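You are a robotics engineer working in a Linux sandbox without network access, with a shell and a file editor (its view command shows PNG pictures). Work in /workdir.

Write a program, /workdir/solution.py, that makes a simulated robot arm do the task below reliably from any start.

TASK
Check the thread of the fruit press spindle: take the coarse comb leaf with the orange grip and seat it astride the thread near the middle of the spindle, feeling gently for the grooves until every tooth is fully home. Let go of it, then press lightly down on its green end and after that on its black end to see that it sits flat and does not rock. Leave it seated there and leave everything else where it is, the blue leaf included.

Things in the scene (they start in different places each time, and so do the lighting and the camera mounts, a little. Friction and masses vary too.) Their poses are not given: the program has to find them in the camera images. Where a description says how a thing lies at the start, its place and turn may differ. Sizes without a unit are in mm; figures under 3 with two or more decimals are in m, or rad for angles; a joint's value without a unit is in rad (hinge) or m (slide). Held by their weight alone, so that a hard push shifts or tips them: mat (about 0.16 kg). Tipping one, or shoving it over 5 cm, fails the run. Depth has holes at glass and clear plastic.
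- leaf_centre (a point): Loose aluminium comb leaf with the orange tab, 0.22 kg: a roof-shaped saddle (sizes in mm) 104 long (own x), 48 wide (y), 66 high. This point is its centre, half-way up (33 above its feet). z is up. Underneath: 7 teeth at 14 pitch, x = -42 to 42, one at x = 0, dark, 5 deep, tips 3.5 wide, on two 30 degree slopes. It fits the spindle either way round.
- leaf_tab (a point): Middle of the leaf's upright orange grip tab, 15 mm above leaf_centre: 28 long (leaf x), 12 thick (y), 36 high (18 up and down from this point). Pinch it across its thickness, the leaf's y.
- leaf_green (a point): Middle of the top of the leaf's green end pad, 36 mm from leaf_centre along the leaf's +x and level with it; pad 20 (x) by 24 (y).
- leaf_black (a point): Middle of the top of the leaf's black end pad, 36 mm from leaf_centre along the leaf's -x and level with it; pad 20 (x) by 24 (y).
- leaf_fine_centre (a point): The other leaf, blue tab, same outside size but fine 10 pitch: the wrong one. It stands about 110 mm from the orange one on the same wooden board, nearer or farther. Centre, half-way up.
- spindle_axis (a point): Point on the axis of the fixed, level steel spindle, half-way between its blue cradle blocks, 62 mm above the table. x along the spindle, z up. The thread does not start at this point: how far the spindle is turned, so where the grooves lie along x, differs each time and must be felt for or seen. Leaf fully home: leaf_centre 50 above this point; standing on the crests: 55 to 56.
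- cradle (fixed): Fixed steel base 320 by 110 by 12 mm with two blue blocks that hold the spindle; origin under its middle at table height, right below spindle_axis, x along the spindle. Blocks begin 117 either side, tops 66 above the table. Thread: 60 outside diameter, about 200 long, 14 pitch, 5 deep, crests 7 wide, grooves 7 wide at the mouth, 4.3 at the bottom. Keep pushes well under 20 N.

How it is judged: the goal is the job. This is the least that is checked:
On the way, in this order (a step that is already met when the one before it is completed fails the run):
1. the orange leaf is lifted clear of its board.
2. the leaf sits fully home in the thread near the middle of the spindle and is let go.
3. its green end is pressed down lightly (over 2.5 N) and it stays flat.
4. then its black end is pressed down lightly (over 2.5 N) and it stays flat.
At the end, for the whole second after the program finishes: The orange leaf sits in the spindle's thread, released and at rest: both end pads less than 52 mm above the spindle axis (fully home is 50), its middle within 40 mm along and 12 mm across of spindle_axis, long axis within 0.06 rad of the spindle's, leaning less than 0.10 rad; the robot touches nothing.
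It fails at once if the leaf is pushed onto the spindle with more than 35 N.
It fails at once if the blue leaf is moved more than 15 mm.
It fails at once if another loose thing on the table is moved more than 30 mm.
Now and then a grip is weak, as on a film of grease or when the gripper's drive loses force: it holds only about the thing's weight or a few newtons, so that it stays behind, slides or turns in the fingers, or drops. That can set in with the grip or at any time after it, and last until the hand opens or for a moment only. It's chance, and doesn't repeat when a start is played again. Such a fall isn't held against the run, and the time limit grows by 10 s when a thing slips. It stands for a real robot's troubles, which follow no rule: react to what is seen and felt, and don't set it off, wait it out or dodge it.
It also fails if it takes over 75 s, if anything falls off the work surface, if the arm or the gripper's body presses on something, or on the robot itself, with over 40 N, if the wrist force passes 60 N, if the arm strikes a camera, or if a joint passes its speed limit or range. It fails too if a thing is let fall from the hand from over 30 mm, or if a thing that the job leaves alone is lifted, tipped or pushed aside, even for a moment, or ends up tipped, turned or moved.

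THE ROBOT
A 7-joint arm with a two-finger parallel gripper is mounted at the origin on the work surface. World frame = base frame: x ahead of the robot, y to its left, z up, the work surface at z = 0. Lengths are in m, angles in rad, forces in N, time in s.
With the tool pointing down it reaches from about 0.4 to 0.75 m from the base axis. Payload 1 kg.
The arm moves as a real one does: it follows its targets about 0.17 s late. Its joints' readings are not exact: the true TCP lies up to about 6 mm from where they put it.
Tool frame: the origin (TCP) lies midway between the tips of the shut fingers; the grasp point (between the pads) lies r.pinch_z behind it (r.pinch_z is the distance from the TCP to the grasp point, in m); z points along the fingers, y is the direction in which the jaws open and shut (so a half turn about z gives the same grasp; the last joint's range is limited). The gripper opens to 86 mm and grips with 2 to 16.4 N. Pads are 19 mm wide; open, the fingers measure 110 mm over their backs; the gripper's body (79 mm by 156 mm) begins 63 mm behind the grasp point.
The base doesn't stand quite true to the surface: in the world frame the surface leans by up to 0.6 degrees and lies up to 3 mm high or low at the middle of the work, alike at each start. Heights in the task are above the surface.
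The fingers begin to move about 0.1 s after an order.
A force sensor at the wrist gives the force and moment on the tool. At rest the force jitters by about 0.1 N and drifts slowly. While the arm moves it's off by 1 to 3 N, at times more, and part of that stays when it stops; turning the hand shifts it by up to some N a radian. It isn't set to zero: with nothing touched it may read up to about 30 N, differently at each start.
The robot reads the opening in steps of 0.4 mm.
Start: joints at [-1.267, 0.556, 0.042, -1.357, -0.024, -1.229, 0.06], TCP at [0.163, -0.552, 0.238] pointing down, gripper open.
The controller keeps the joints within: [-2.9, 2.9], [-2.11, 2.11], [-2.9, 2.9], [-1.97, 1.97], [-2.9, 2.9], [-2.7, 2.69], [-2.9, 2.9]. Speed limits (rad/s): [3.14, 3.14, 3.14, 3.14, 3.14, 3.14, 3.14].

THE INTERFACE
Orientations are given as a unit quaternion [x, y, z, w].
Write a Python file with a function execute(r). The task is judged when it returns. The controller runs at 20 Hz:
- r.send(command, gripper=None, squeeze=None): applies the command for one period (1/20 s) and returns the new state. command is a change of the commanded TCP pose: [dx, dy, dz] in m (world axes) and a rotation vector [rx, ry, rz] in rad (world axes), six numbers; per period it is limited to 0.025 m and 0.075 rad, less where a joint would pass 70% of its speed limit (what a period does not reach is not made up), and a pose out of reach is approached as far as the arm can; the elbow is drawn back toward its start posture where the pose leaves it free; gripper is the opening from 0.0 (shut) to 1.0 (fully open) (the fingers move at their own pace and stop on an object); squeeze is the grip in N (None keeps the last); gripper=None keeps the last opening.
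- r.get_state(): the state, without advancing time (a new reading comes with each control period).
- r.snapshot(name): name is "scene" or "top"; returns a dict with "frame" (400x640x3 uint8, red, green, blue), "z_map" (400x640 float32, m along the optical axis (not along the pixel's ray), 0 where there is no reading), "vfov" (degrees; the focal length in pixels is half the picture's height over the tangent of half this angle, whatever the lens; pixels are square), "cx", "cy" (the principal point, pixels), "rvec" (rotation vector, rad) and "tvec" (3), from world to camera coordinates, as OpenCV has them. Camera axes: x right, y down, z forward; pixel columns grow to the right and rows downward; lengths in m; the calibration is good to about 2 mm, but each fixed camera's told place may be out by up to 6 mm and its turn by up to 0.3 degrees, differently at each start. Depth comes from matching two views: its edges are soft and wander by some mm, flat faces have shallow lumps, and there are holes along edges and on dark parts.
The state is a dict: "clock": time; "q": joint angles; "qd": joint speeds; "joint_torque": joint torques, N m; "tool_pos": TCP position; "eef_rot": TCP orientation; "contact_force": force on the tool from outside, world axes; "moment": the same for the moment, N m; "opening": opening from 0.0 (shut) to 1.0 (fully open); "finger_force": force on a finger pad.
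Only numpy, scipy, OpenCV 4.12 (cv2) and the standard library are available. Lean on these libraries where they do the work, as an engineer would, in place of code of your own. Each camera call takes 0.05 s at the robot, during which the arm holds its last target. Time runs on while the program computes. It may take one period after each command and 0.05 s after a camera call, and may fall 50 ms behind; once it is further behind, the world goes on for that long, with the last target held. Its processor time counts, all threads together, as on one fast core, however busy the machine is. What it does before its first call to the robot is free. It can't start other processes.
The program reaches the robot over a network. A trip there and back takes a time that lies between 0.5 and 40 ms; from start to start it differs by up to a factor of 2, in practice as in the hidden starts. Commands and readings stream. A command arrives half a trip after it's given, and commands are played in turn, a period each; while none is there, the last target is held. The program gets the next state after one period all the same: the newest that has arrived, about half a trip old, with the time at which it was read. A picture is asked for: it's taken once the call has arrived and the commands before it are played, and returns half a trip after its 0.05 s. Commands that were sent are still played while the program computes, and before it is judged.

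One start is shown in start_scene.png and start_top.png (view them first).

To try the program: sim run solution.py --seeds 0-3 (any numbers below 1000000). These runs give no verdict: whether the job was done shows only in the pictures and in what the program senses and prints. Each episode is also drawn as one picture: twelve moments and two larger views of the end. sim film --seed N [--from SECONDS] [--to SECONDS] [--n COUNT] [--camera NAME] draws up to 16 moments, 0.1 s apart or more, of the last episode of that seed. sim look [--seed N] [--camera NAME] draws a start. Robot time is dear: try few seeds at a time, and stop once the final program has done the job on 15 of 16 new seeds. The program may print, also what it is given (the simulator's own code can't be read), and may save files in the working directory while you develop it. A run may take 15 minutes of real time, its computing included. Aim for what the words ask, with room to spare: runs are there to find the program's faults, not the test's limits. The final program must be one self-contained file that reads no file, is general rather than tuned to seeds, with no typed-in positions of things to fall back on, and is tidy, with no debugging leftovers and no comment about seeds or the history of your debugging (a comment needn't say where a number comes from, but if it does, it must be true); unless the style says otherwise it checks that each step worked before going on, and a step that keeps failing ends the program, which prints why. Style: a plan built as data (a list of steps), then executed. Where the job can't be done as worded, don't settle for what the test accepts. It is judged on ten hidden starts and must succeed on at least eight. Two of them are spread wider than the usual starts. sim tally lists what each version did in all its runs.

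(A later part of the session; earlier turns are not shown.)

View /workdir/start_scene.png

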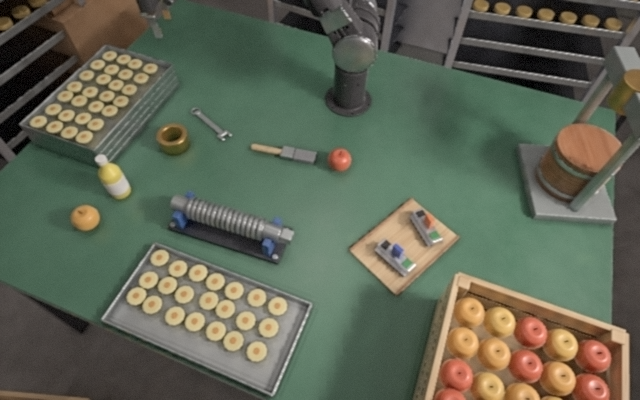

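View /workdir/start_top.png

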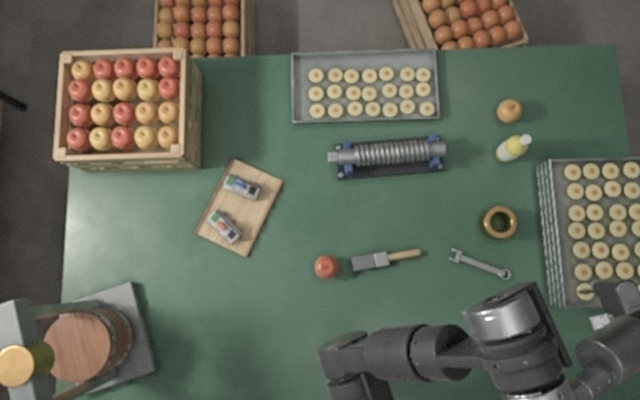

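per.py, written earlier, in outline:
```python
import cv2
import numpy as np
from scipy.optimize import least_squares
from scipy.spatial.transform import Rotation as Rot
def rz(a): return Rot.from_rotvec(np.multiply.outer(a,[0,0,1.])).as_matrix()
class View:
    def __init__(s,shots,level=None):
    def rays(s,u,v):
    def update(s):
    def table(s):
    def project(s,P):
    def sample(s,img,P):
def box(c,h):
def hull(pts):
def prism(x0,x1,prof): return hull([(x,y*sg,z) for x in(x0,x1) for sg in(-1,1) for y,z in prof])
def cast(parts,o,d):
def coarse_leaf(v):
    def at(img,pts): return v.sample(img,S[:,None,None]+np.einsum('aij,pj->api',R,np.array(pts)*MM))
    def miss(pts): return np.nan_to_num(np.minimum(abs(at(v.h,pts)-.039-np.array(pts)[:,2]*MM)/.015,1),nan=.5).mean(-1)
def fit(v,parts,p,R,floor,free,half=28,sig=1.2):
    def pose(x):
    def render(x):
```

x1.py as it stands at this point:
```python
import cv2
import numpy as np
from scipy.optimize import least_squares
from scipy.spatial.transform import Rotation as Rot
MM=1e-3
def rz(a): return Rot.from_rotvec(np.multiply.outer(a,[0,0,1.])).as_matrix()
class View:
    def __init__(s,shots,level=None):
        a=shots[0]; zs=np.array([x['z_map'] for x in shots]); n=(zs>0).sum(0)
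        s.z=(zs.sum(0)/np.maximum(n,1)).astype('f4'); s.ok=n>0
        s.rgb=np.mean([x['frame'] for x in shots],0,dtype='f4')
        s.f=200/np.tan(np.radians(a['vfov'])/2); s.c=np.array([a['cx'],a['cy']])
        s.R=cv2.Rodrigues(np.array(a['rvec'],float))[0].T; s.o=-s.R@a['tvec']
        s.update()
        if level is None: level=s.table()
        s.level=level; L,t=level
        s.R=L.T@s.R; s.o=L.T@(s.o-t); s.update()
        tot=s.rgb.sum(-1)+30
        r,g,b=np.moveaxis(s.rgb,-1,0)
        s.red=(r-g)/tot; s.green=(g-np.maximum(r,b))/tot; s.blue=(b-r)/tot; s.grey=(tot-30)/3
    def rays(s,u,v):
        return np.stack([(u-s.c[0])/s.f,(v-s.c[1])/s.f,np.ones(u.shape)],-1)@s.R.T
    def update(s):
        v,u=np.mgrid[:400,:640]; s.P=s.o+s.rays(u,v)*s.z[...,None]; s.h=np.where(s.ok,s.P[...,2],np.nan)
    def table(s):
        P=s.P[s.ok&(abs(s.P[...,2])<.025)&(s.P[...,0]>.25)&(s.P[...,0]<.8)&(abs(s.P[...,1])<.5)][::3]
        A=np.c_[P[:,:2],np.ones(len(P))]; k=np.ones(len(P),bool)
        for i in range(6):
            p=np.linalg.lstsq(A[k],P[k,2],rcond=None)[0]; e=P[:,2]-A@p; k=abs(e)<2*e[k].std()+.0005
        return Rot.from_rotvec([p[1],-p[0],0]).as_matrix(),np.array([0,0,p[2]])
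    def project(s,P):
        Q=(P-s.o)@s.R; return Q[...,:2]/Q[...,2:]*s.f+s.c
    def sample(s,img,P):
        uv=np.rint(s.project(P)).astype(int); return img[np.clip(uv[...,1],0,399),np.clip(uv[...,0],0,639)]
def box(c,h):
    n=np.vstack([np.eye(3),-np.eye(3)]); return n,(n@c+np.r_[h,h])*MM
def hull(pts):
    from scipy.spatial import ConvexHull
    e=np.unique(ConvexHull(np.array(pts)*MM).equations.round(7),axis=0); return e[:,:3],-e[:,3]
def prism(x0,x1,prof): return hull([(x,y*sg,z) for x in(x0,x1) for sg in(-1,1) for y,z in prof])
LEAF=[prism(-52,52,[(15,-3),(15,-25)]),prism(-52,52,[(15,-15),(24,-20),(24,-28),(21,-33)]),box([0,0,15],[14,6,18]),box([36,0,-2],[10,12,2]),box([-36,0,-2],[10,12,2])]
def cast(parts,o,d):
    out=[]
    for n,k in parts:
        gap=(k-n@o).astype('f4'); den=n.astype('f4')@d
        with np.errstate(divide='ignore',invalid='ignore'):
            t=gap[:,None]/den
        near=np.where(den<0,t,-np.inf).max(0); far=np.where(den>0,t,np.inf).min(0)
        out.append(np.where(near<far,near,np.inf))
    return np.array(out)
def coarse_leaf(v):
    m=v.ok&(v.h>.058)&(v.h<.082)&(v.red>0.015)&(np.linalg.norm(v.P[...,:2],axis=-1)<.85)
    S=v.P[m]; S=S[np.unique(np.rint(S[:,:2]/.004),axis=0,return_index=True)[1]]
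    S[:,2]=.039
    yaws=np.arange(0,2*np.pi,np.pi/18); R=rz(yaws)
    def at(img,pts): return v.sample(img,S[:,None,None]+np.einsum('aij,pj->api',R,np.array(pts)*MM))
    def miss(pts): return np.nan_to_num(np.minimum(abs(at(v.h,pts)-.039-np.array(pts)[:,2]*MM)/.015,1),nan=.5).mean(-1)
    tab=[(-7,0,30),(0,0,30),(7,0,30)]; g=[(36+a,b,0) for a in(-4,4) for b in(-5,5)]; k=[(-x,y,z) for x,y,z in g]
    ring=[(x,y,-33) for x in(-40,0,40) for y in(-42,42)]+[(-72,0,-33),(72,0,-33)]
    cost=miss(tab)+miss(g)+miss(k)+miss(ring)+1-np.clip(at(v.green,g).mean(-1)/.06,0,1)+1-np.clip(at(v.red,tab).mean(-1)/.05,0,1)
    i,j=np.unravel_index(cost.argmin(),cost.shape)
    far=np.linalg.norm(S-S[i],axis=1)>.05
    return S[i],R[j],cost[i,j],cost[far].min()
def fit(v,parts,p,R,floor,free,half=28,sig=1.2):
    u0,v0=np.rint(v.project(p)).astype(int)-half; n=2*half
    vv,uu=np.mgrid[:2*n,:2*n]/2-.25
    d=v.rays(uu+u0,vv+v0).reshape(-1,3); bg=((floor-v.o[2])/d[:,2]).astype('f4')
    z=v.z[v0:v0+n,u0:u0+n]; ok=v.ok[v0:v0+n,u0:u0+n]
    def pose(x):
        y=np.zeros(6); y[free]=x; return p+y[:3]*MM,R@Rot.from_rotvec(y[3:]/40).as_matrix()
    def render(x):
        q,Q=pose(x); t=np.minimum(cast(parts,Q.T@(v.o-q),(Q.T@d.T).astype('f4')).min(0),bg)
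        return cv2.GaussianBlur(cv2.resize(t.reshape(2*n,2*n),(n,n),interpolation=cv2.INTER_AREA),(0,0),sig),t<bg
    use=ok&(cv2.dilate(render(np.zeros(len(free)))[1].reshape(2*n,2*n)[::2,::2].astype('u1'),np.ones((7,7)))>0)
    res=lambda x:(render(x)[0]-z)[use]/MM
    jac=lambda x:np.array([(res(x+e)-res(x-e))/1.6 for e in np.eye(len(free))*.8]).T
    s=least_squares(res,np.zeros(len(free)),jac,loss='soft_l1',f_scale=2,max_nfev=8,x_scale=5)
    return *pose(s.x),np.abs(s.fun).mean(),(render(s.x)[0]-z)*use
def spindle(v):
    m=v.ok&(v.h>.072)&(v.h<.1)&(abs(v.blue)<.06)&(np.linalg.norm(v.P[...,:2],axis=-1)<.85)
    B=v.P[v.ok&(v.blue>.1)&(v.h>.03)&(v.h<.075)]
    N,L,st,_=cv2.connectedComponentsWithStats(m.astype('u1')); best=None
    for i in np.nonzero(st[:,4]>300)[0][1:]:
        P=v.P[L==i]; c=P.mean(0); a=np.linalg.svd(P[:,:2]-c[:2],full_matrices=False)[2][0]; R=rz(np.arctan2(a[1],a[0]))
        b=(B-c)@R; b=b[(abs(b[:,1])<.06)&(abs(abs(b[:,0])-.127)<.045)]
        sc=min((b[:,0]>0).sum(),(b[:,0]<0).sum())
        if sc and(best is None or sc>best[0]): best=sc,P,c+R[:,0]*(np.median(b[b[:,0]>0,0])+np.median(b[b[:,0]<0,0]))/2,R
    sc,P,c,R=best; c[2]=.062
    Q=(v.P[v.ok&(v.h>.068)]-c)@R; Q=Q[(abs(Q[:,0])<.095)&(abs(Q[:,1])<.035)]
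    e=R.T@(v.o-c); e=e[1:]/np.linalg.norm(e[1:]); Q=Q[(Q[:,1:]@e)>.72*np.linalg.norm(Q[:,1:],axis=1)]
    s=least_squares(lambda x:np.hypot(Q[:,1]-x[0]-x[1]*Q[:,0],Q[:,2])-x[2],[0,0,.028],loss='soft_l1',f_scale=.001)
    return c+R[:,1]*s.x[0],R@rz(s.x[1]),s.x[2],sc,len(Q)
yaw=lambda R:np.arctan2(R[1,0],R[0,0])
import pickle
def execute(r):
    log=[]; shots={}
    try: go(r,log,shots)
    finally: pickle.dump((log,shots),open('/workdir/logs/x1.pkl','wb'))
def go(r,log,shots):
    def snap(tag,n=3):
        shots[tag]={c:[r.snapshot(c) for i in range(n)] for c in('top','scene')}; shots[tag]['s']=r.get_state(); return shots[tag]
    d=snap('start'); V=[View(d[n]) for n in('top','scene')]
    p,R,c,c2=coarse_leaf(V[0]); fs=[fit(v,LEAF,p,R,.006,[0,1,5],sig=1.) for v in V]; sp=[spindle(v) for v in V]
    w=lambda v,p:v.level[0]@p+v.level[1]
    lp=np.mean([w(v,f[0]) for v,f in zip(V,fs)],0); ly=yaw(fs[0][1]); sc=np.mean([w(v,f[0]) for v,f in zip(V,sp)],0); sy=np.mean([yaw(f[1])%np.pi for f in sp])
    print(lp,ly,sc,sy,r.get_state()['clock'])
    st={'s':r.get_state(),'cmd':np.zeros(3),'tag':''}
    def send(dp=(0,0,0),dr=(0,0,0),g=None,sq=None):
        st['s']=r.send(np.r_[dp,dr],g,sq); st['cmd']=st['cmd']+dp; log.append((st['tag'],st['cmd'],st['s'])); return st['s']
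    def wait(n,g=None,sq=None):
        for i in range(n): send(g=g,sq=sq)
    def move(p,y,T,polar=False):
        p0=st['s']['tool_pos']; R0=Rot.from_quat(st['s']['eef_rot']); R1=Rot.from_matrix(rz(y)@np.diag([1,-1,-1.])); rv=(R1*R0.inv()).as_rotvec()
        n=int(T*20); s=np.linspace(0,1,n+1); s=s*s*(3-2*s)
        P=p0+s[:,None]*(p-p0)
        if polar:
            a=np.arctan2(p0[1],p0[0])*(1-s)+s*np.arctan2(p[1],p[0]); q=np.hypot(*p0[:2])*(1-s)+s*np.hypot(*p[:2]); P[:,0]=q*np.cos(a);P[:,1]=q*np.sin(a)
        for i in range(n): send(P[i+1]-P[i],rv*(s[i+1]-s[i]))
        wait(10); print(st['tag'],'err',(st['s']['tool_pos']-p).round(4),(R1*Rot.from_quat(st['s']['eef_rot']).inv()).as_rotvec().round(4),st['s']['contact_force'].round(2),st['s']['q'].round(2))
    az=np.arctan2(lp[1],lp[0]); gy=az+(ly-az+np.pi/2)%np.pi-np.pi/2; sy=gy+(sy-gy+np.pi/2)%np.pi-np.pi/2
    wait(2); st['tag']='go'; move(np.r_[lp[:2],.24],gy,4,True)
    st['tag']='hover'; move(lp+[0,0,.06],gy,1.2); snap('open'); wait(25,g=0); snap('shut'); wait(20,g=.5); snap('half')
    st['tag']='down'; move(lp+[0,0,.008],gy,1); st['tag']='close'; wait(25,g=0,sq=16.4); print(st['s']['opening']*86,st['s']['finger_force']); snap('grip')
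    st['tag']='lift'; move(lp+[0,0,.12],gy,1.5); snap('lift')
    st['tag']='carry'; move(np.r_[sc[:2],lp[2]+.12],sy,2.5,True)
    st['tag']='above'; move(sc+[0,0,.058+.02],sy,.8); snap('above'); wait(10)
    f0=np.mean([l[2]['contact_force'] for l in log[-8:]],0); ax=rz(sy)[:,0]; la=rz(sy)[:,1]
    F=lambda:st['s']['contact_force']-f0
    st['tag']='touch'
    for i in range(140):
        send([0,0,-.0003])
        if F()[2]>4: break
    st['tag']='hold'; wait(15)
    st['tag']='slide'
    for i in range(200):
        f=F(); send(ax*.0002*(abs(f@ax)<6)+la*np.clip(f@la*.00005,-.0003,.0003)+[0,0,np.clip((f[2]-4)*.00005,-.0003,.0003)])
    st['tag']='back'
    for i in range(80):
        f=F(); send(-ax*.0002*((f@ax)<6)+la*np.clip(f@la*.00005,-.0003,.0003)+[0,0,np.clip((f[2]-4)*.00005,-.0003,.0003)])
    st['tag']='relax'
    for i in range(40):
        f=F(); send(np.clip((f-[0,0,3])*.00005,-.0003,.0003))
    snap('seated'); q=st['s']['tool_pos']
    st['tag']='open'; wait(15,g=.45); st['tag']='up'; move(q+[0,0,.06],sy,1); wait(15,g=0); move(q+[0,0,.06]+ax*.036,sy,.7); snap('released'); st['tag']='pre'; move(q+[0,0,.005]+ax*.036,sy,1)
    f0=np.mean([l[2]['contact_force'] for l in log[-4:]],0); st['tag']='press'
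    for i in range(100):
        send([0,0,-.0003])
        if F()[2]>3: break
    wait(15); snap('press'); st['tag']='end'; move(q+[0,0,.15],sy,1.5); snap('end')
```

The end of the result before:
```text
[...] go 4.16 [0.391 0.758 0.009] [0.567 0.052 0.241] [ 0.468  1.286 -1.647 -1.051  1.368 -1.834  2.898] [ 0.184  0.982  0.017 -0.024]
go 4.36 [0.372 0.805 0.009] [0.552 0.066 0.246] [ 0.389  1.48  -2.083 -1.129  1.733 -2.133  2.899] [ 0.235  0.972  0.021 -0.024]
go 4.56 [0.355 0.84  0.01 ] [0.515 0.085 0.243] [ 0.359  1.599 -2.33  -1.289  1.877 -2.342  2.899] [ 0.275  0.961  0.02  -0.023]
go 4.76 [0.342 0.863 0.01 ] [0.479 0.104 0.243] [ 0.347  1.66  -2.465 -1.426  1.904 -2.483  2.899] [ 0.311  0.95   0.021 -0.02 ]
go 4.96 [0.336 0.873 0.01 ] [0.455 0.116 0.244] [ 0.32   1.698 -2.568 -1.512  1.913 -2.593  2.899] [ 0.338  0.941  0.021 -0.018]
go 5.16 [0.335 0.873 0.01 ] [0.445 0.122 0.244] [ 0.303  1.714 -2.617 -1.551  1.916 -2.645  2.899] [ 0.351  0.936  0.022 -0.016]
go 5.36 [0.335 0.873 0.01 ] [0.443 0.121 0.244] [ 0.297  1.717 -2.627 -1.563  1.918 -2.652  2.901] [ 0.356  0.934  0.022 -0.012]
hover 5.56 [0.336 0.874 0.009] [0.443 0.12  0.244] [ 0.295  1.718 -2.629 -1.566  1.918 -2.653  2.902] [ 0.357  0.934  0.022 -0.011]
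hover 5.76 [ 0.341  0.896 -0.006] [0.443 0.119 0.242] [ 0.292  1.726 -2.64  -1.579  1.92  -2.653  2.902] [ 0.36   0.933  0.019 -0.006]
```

```bash
cd /workdir; python3 - <<'E'
s=open('x1.py').read()
s=s.replace("rv=(R1*R0.inv()).as_rotvec()\n","M=R0.as_matrix(); y0=yaw(M); y0=st['yaw']+(y0-st['yaw']+np.pi)%(2*np.pi)-np.pi; st['yaw']=y; tilt=(Rot.from_matrix(rz(y0)@np.diag([1,-1,-1.]))*R0.inv()).as_rotvec()\n")
s=s.replace("rv*(s[i+1]-s[i]))","(rz((y-y0)*s[i])@tilt+[0,0,y-y0])*(s[i+1]-s[i]))")
s=s.replace("'tag':''}","'tag':'','yaw':-1.28}")
open('x1.py','w').write(s)
E
sim run x1.py --seeds 1
```

```text
seed 1: stopped at 53.59 s: the program stopped with an error, or used up its computing time (53.59 s, 0.36 s of it while the program computed)
  peaks (forces smoothed over 0.04 s; joint_speed as a share of its limit): {'wrist_N': 10.17, 'joint_speed': 0.17}
  printed:
    Traceback (most recent call last):
      File "/workdir/x1.py", line 98, in execute
        finally: pickle.dump((log,shots),open('/workdir/logs/x1.pkl','wb'))
                 ~~~~~~~~~~~^^^^^^^^^^^^^^^^^^^^^^^^^^^^^^^^^^^^^^^^^^^^^^^
    OSError: [Errno 27] File too large
    [0.49788624 0.32598862 0.03690732] 2.0997516404489165 [0.43419729 0.01414396 0.05985995] 1.8835417582509129 0.8083
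    go err [-0.0001 -0.005   0.0089] [-0.0158 -0.0087  0.0009] [  0.76 -10.51  -4.02] [ 0.3   0.52  0.49 -1.4  -0.23 -1.28 -1.3 ]
    hover err [-0.0018 -0.0007 -0.0011] [ 0.0017 -0.0023 -0.0011] [  0.53 -10.42  -4.1 ] [ 0.48  0.71  0.23 -1.53 -0.19 -0.93 -1.33]
    down err [-0.0006 -0.0004 -0.0002] [ 0.0007 -0.0009 -0.0001] [  0.8  -10.57  -3.86] [ 0.58  0.81  0.07 -1.5  -0.07 -0.83 -1.42]
    11.910708440495675 16.359905004501343
    lift err [-0.0006  0.0003 -0.0001] [ 0.0007 -0.0012 -0.0009] [  0.36 -10.46  -6.33] [ 0.59  0.67  0.05 -1.4  -0.04 -1.07 -1.45]
    carry err [ 0.0005 -0.0003  0.0002] [-0.      0.0006  0.0006] [  1.17 -10.43  -6.19] [ 0.19  0.42 -0.14 -1.87  0.07 -0.85 -1.87]
    above err [-0.     -0.0008  0.0001] [0.0001 0.0001 0.0017] [  0.87 -10.55  -6.14] [ 0.19  0.46 -0.14 -1.9   0.08 -0.8  -1.88]
    up err [ 0.0001 -0.0001 -0.0001] [ 0.0002 -0.0002  0.    ] [  1.23 -10.54  -4.37] [ 0.26  0.4  -0.17 -1.84  0.08 -0.91 -1.83]
    up err [ 0.0001 -0.0006  0.0001] [0.0004 0.0002 0.0012] [  0.9  -10.74  -4.02] [ 0.35  0.38 -0.17 -1.86  0.08 -0.9  -1.74]
    pre err [0.     0.0007 0.0001] [-0.0006  0.0001 -0.0015] [  0.87 -10.4   -3.68] [ 0.35  0.48 -0.18 -1.92  0.12 -0.75 -1.78]
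    end err [-0.0003 -0.0003 -0.0016] [ 0.0004 -0.0005 -0.0008] [  0.71 -10.27  -4.17] [ 0.29  0.3  -0.2  -1.7   0.06 -1.15 -1.81]
seed 1 drawn, picture: /workdir/pics/film_8_1.png
1 run
```

View /workdir/pics/film_8_1.png

```bash
cd /workdir; ls -la logs; cat > rec.py <<'E'
import pickle,numpy as np
u=pickle._Unpickler(open('logs/x1.pkl','rb'))
try: u.load()
except Exception as e: print(repr(e))
st=[x for m in u.metastack for x in m]+u.stack
log=st[0]; print(len(log),[ (x if isinstance(x,str) else type(x).__name__) for x in st[1:]])
shots={st[i]:st[i+1] for i in range(1,len(st)-1) if isinstance(st[i],str) and isinstance(st[i+1],dict) and 's' in st[i+1]}
print(shots.keys()); pickle.dump((log,shots),open('logs/x1r.pkl','wb'))
E
python3 rec.py
```

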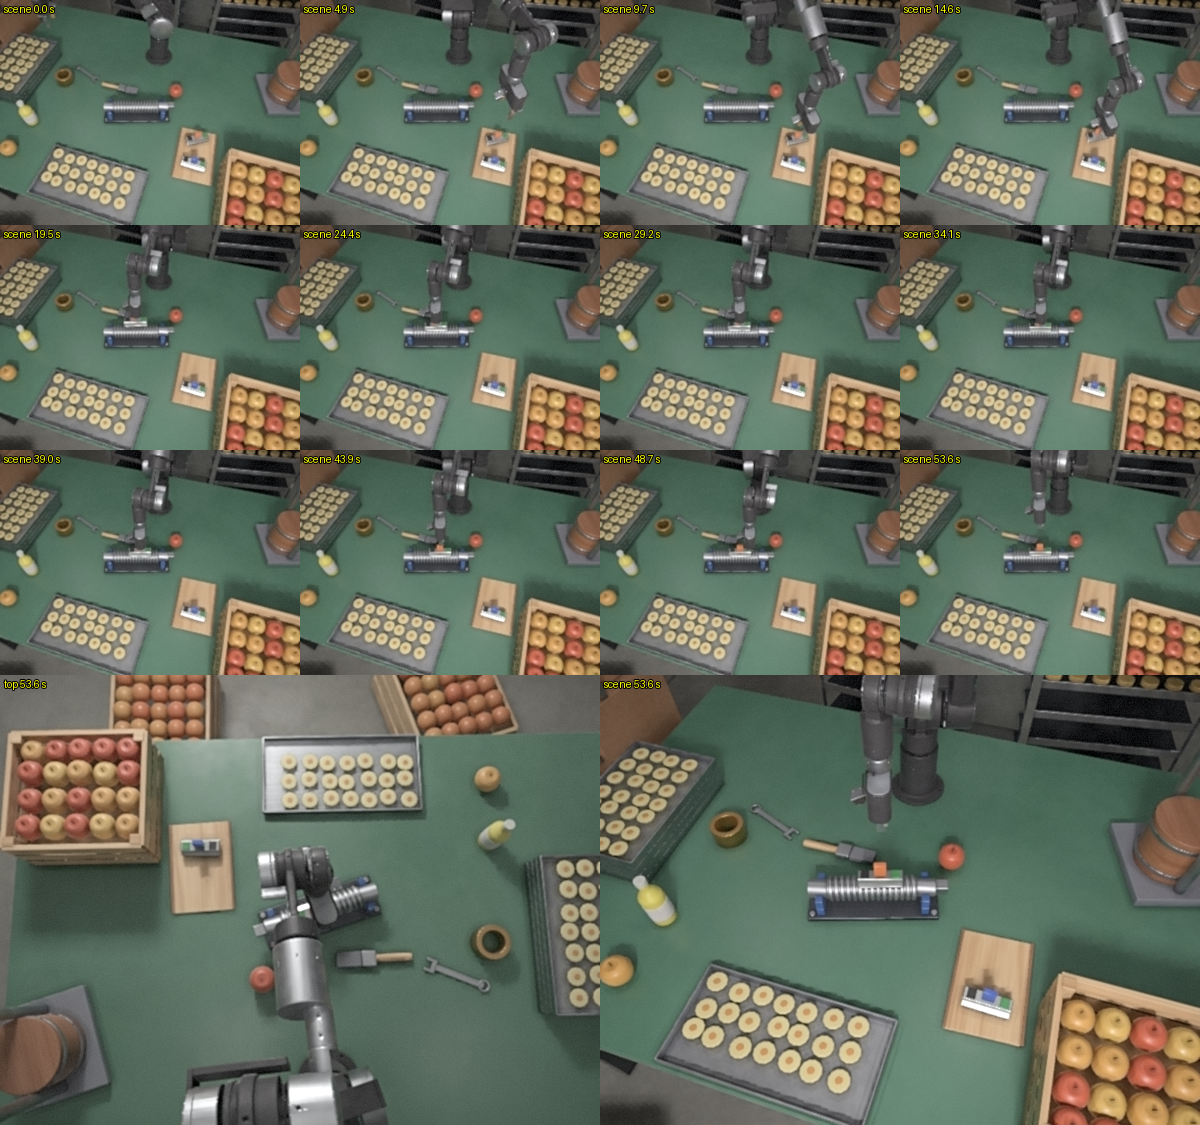

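```text
total 65544
drwxr-xr-x 2 agent agent     4096 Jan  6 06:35 .
drwxr-xr-x 5 agent agent     4096 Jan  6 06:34 ..
-rw-r--r-- 1 agent agent 67108864 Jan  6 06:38 x1.pkl
EOFError()
963 ['dict', 'start', 'dict', 'open', 'dict', 'shut', 'dict', 'half', 'dict', 'grip', 'dict', 'lift', 'dict', 'above', 'dict', 'top', 'list', 'dict', 'dict', 'frame', 'ndarray', 'int', 'tuple', 'UInt8DType', 'bool', 'bytes']
dict_keys(['start', 'open', 'shut', 'half', 'grip', 'lift'])
```

```bash
cd /workdir; cat > plot.py <<'E'
import numpy as np,cv2
def plot(t,panels,tags=None,fn='a.png',W=1600,H=190):
    ims=[]
    for name,ys in panels:
        ys=np.atleast_2d(np.array(ys,float)); lo,hi=np.nanmin(ys),np.nanmax(ys)+1e-9; im=np.full((H,W,3),255,'u1')
        X=lambda t_:60+(t_-t[0])/(t[-1]-t[0])*(W-70); Y=lambda y:H-8-(y-lo)/(hi-lo)*(H-24)
        st=10**np.floor(np.log10((hi-lo)/2.5)); st*= 5 if (hi-lo)/st>20 else 2 if (hi-lo)/st>9 else 1
        for y in np.arange(np.ceil(lo/st)*st,hi,st):
            cv2.line(im,(60,int(Y(y))),(W,int(Y(y))),(225,)*3); cv2.putText(im,'%.4g'%round(y,6),(2,int(Y(y))+4),0,.4,(0,0,0))
        for x in np.arange(np.ceil(t[0]),t[-1]): cv2.line(im,(int(X(x)),0),(int(X(x)),H),(238,)*3); cv2.putText(im,'%d'%x,(int(X(x)),H-1),0,.33,(90,90,90))
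        if tags is not None:
            for i in range(len(t)):
                if i==0 or tags[i]!=tags[i-1]: cv2.line(im,(int(X(t[i])),0),(int(X(t[i])),H),(150,150,150)); len(ims) or cv2.putText(im,tags[i],(int(X(t[i])),24+10*(i%3)),0,.4,(0,0,0))
        for y,c in zip(ys,[(0,0,220),(0,150,0),(220,0,0),(150,0,150)]): cv2.polylines(im,[np.c_[X(t),Y(y)].astype('i4')],False,c,1,cv2.LINE_AA)
        cv2.putText(im,name,(62,11),0,.45,(0,0,0)); ims.append(im)
    cv2.imwrite(fn,np.vstack(ims))
E
cat > p1.py <<'E'
from plot import *; from per import *; import pickle
log,sh=pickle.load(open('logs/x1r.pkl','rb'))
def P(i0,i1,fn):
    L=log[i0:i1]; t=np.array([l[2]['clock'] for l in L]); R=rz(1.8835); g=lambda k:np.array([l[2][k] for l in L])
    p=(g('tool_pos')-g('tool_pos')[0])@R*1e3; c=np.array([l[1] for l in L]); c=(c-c[0])@R*1e3; f=(g('contact_force')-g('contact_force')[0])@R; m=(g('moment')-g('moment')[0])@R
    rv=(Rot.from_quat(g('eef_rot'))*Rot.from_quat(g('eef_rot')[0]).inv()).as_rotvec()@R
    plot(t,[('x meas,cmd',[p[:,0],c[:,0]]),('y',[p[:,1],c[:,1]]),('z',[p[:,2],c[:,2]]),('F',f.T),('M',m.T),('rot',rv.T),('open,ff',[g('opening')*86,g('finger_force')])],[l[0] for l in L],fn)
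tags=[l[0] for l in log]
P(tags.index('touch')-5,tags.index('up'),'a.png'); P(tags.index('down')-5,tags.index('touch'),'b.png');P(tags.index('pre')+20,tags.index('end')+3,'d.png')
rows=[]
for k in ('open','shut','half','grip','lift'):
    row=[]
    for n in('scene','top'):
        v=View(sh[k][n],(np.eye(3),np.zeros(3))); u,w=v.project(sh[k]['s']['tool_pos']).astype(int)
        im=v.rgb[w-45:w+25,u-40:u+40,::-1].astype('u1'); hh=cv2.applyColorMap(np.clip(np.nan_to_num(v.h[w-45:w+25,u-40:u+40])/.25*255,0,255).astype('u1'),cv2.COLORMAP_TURBO)
        im=cv2.resize(im,None,fx=4,fy=4,interpolation=cv2.INTER_CUBIC); cv2.circle(im,(162,182),3,(0,0,255)); row+=[im,cv2.resize(hh,None,fx=4,fy=4,interpolation=0)]
    rows.append(np.hstack(row))
cv2.imwrite('c.png',np.vstack(rows))
E
python3 p1.py
```

View /workdir/a.png

View /workdir/b.png

View /workdir/c.png

View /workdir/d.png

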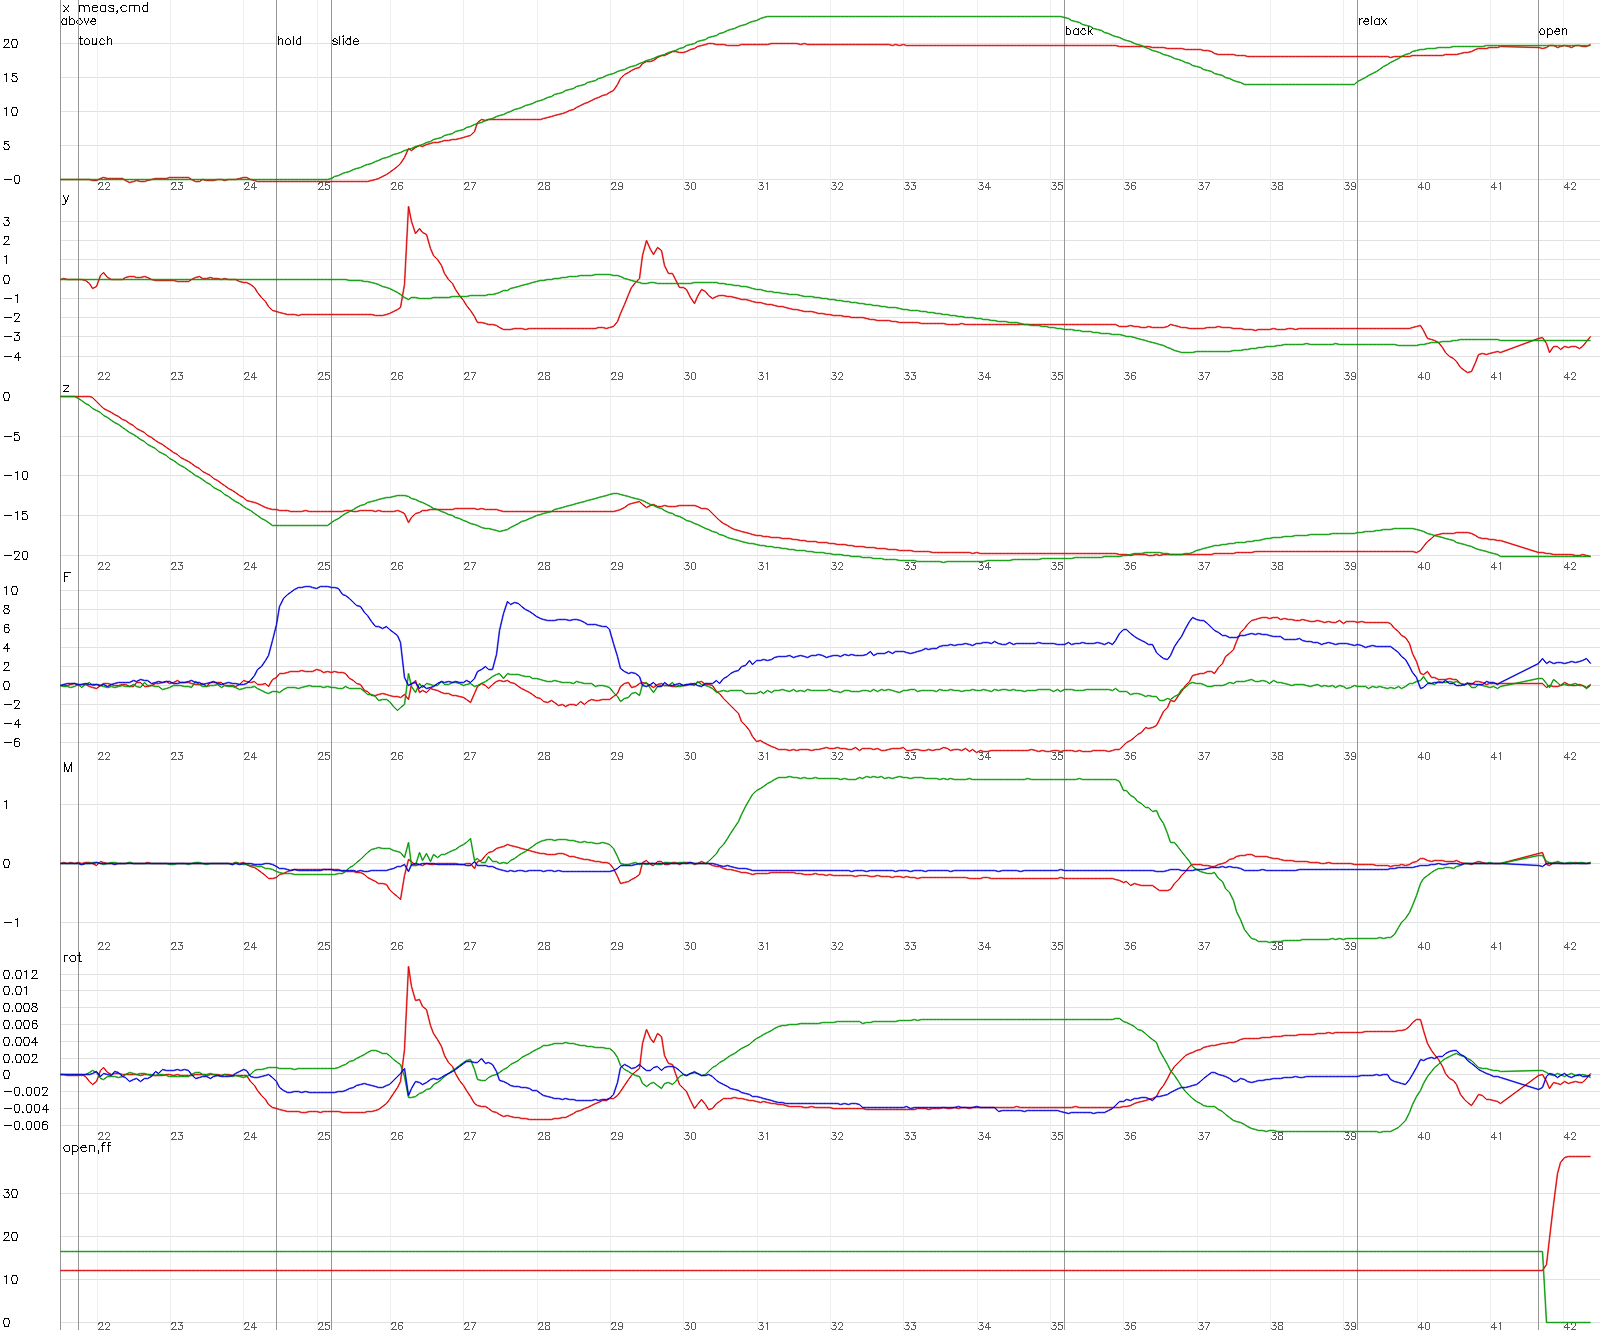

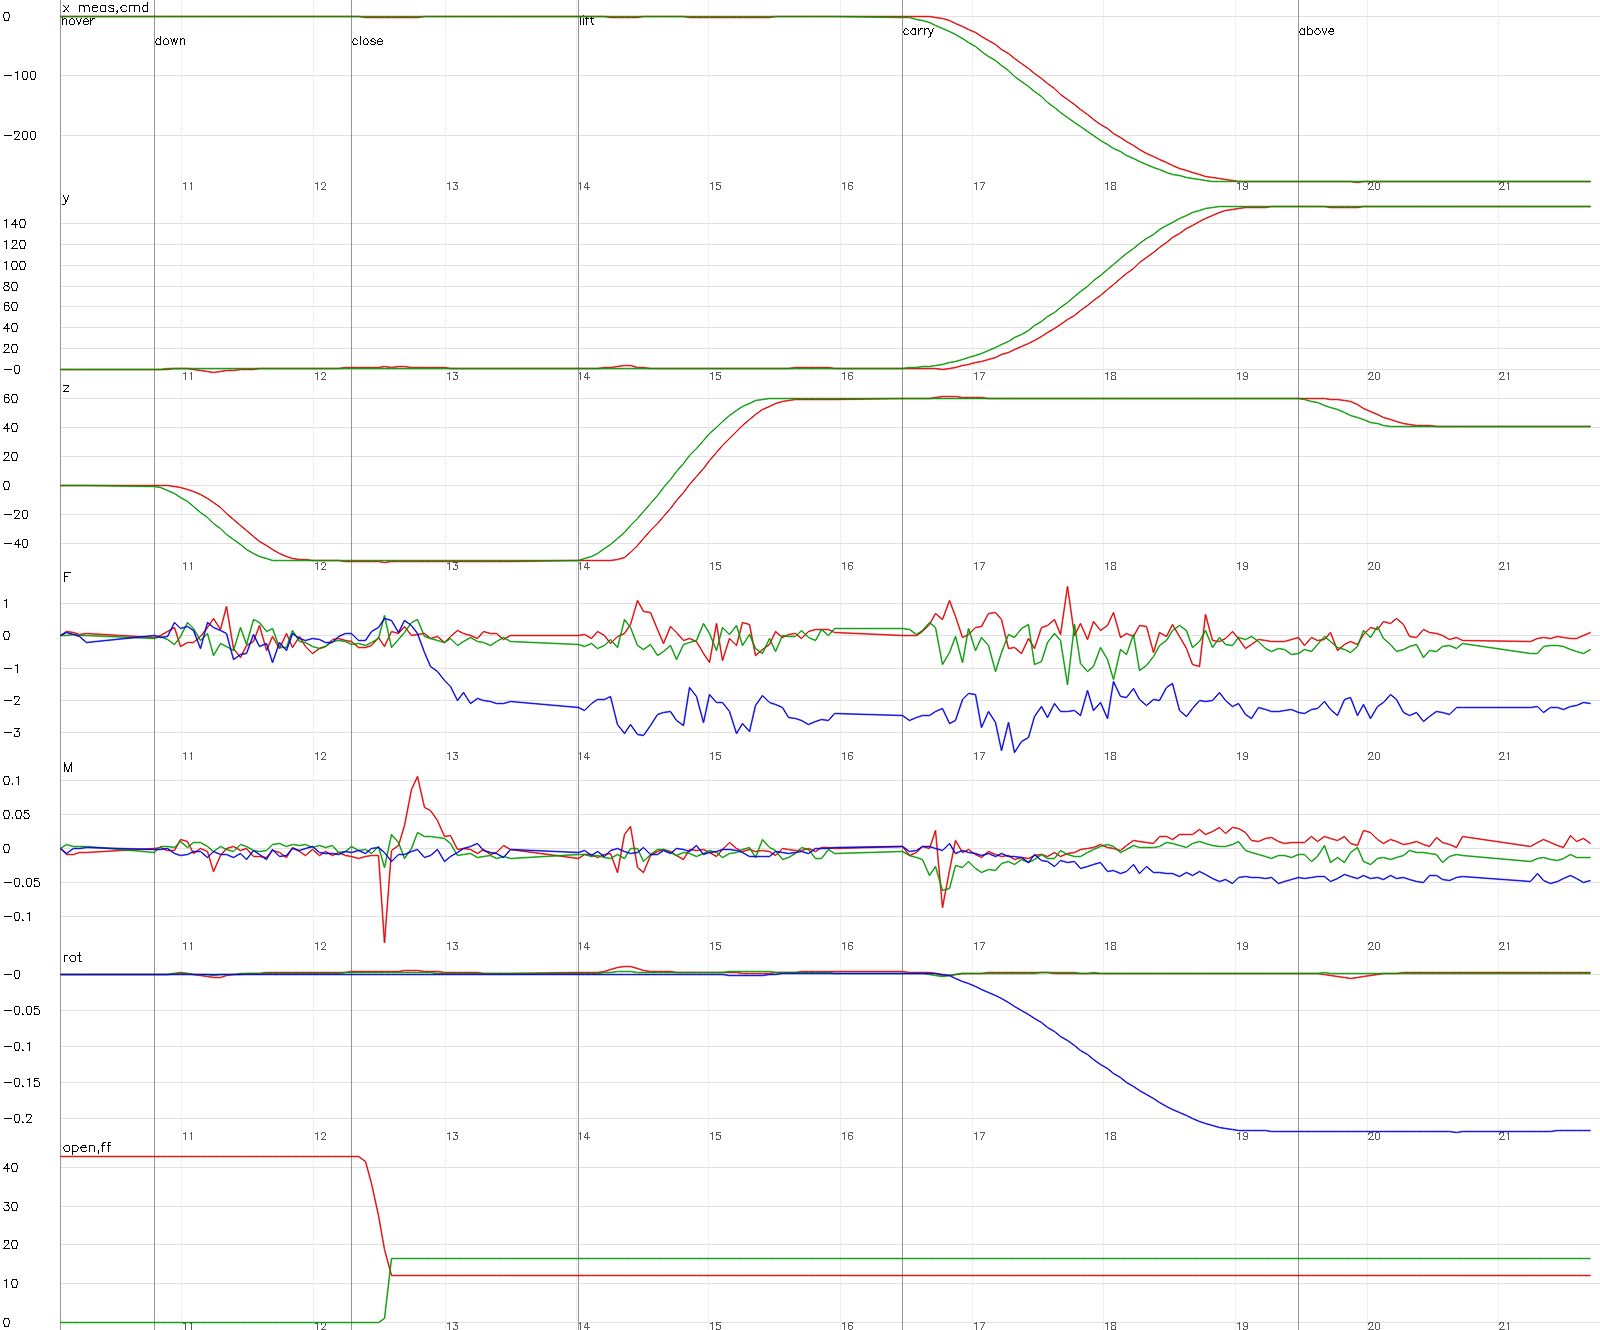

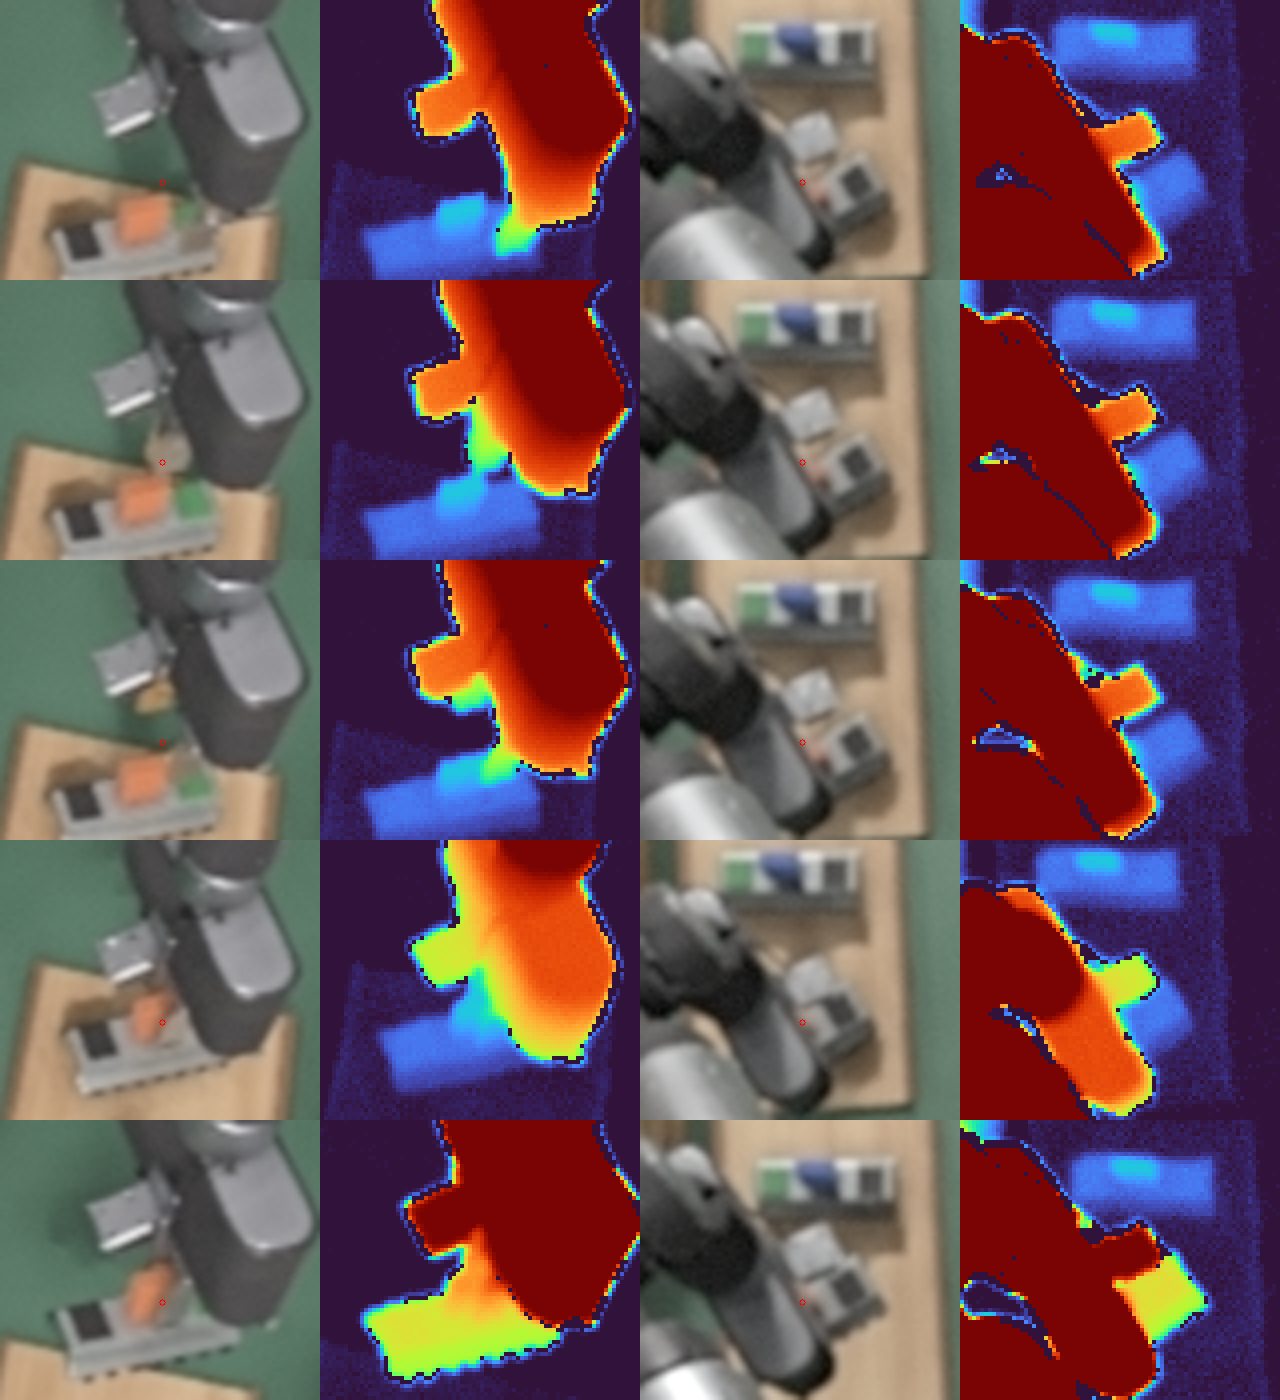

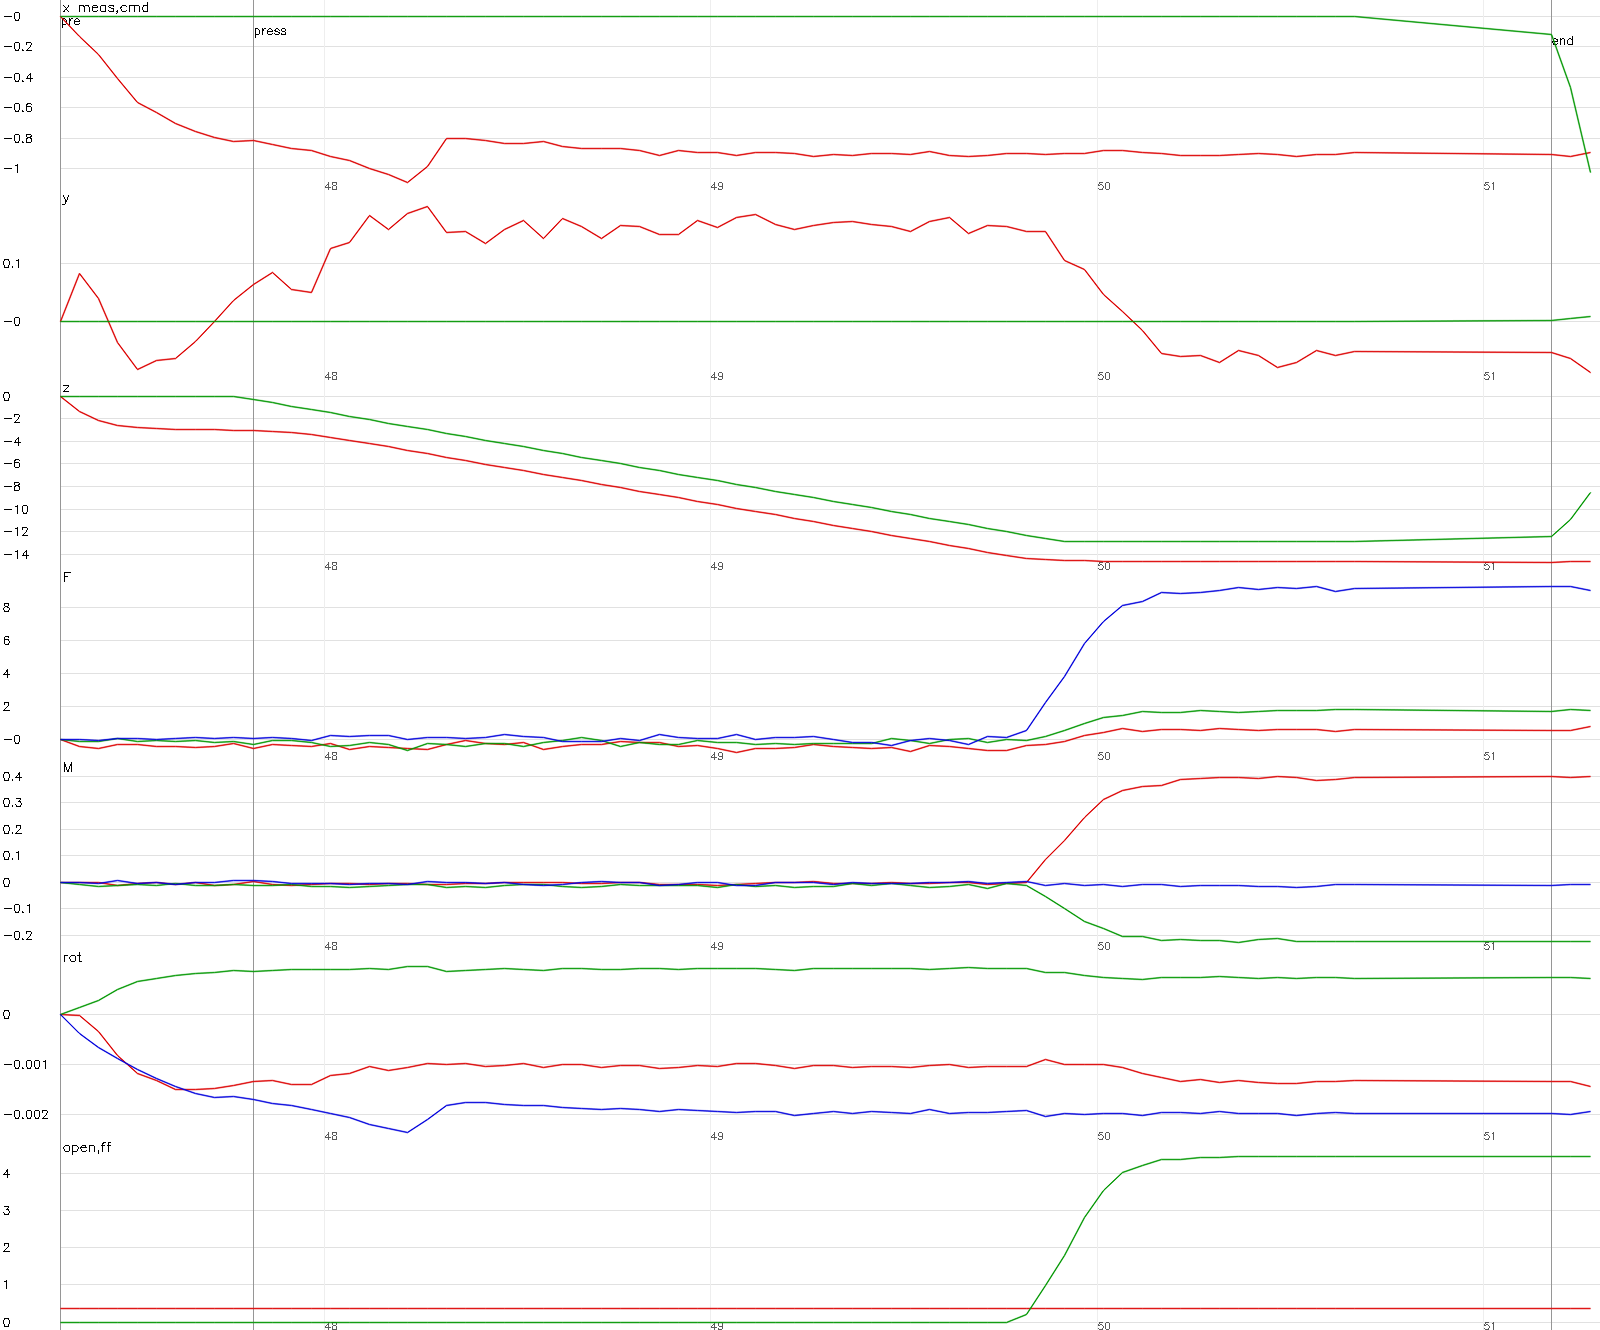

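```bash
cd /workdir; python3 - <<'E'
s=open('x1.py').read()
a=s.index("    wait(2); st['tag']='go'")
s=s[:a]+'''    wait(2,g=0); st['tag']='go'; move(np.r_[lp[:2]*.95,.24],az+1.6,3.5,True)
    for i,y in enumerate((1.6,.8,0,-.8,-1.6,-2.4)):
        move(np.r_[lp[:2]*.95,.13],az+y,.9); snap('f%d'%i,2)
    st['tag']='hover'; wait(1,g=.5); move(lp+[0,0,.06],gy,2)
    st['tag']='down'; move(lp+[0,0,.008],gy,1); st['tag']='close'; wait(12,g=0,sq=16.4)
    st['tag']='lift'; move(lp+[0,0,.12],gy,1.2)
    st['tag']='carry'; move(np.r_[sc[:2],lp[2]+.12],sy,2.5,True)
    st['tag']='above'; move(sc+[0,0,.058+.02],sy,.8); snap('above'); wait(10)
    f0=np.mean([l[2]['contact_force'] for l in log[-8:]],0); ax=rz(sy)[:,0]; la=rz(sy)[:,1]
    F=lambda:st['s']['contact_force']-f0
    for k in range(14):
        st['tag']='t%d'%k; f0=np.mean([l[2]['contact_force'] for l in log[-3:]],0); n=0
        for i in range(140):
            send([0,0,-.00025]); n+=1
            if F()[2]>2.5: break
        print(k,((st['s']['tool_pos']-sc)@rz(sy)*1e3).round(2),(F()@rz(sy)).round(2))
        up=.009 if k==0 or n>deep else .0045
        if k==0: deep=100
        up=.009 if k==0 else n*.00025-(.004 if k==1 and n>28 else 0)
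        for i in range(6): send([0,0,up/6])
        for i in range(4): send(ax*.002/4+la*(.003/4 if k in(7,8) else -.012/4 if k==10 else 0))
        wait(5)
    snap('end',2)
'''
s=s.replace("finally: pickle.dump((log,shots),open('/workdir/logs/x1.pkl','wb'))","finally: pickle.dump((log,shots),open('/workdir/logs/x2.pkl','wb'))").replace("def snap(tag,n=3)","def snap(tag,n=2)")
open('x2.py','w').write(s)
E
sim run x2.py --seeds 2
```

```text
seed 2: ran (61.13 s, 0.54 s of it while the program computed)
  peaks (forces smoothed over 0.04 s; joint_speed as a share of its limit): {'wrist_N': 8.35, 'joint_speed': 0.41}
  printed:
    [0.42879683 0.32542184 0.04006825] 1.4141662423397325 [ 0.48151751 -0.21060097  0.0626459 ] 1.293111379380058 0.6917
    go err [-0.     -0.0048  0.0097] [-0.0155 -0.0075  0.0037] [ -0.63  -4.51 -16.35] [ 0.3   0.33  0.51 -1.69 -0.16 -1.16 -1.39]
    go err [-0.0018 -0.0011 -0.002 ] [ 0.0033 -0.0051 -0.0009] [ -1.37  -4.71 -16.35] [ 0.52  0.52  0.25 -1.79 -0.16 -0.87 -1.4 ]
    go err [0.0021 0.0019 0.001 ] [-0.001   0.0052 -0.0002] [ -1.05  -4.69 -16.62] [ 0.71  0.57 -0.02 -1.7   0.01 -0.87 -0.76]
    go err [ 0.0004  0.0002 -0.0007] [ 0.0021 -0.001   0.0018] [ -0.89  -4.75 -16.34] [ 0.82  0.61 -0.18 -1.65  0.13 -0.89 -0.07]
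    go err [-0.0012 -0.0004  0.0007] [-0.0002  0.0004 -0.0015] [ -0.71  -4.18 -15.97] [ 0.88  0.64 -0.28 -1.63  0.21 -0.9   0.67]
    go err [ 0.0008  0.0007 -0.0012] [ 0.002   0.0003 -0.001 ] [ -0.35  -4.68 -16.44] [ 0.91  0.67 -0.34 -1.61  0.26 -0.91  1.43]
    go err [0.0006 0.0004 0.001 ] [-0.0002  0.0029 -0.0003] [ -0.18  -4.71 -16.04] [ 0.94  0.68 -0.38 -1.6   0.29 -0.92  2.2 ]
    hover err [-0.0002 -0.0013  0.0013] [-0.0011  0.0009  0.7086] [ -0.53  -4.31 -16.4 ] [ 0.54  0.6   0.23 -1.72 -0.18 -0.84  0.14]
    down err [-0.0008  0.0001 -0.0018] [ 0.0025 -0.0027 -0.0005] [ -1.04  -4.35 -16.47] [ 0.53  0.69  0.25 -1.76 -0.24 -0.72 -0.52]
    lift err [0.0003 0.0002 0.0008] [-0.0011  0.0014  0.0001] [ -1.03  -4.27 -18.73] [ 0.62  0.54  0.12 -1.62 -0.07 -0.98 -0.66]
    carry err [ 0.0003  0.0006 -0.0008] [ 0.     -0.0011 -0.0007] [ -0.89  -4.3  -18.34] [-0.34  0.56 -0.03 -1.62  0.02 -0.97 -1.67]
    above err [-0.0002 -0.0006  0.0002] [0.0006 0.0004 0.0006] [ -1.05  -4.35 -18.57] [-0.35  0.58 -0.03 -1.64  0.02 -0.92 -1.68]
    0 [-0.88 -0.17 63.59] [0.41 0.59 3.26]
    1 [ 2.23 -0.28 58.21] [2.04 1.   3.2 ]
    2 [ 2.86 -0.33 58.12] [0.25 0.19 2.61]
    3 [ 6.07 -1.48 64.06] [0.37 1.1  3.11]
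    4 [ 6.68 -0.93 63.48] [-0.05  2.94  3.59]
    5 [ 8.85 -0.78 63.53] [0.53 2.92 3.07]
    6 [11.02 -1.01 63.71] [0.27 1.41 2.62]
    7 [13.29 -0.27 63.54] [-0.01  0.44  2.67]
    8 [15.67  1.96 59.39] [ 0.62 -1.36  2.61]
    9 [16.53  4.95 61.09] [-1.48 -0.99  2.74]
    10 [16.78  5.27 61.33] [0.26 1.25 2.59]
    11 [22.66 -4.88 65.67] [-0.25  2.07  3.19]
    12 [22.56 -6.54 65.55] [-1.54  2.16  2.59]
    13 [26.33 -6.41 65.85] [1.46 0.01 4.32]
seed 2 drawn, picture: /workdir/pics/film_9_2.png
1 run
```

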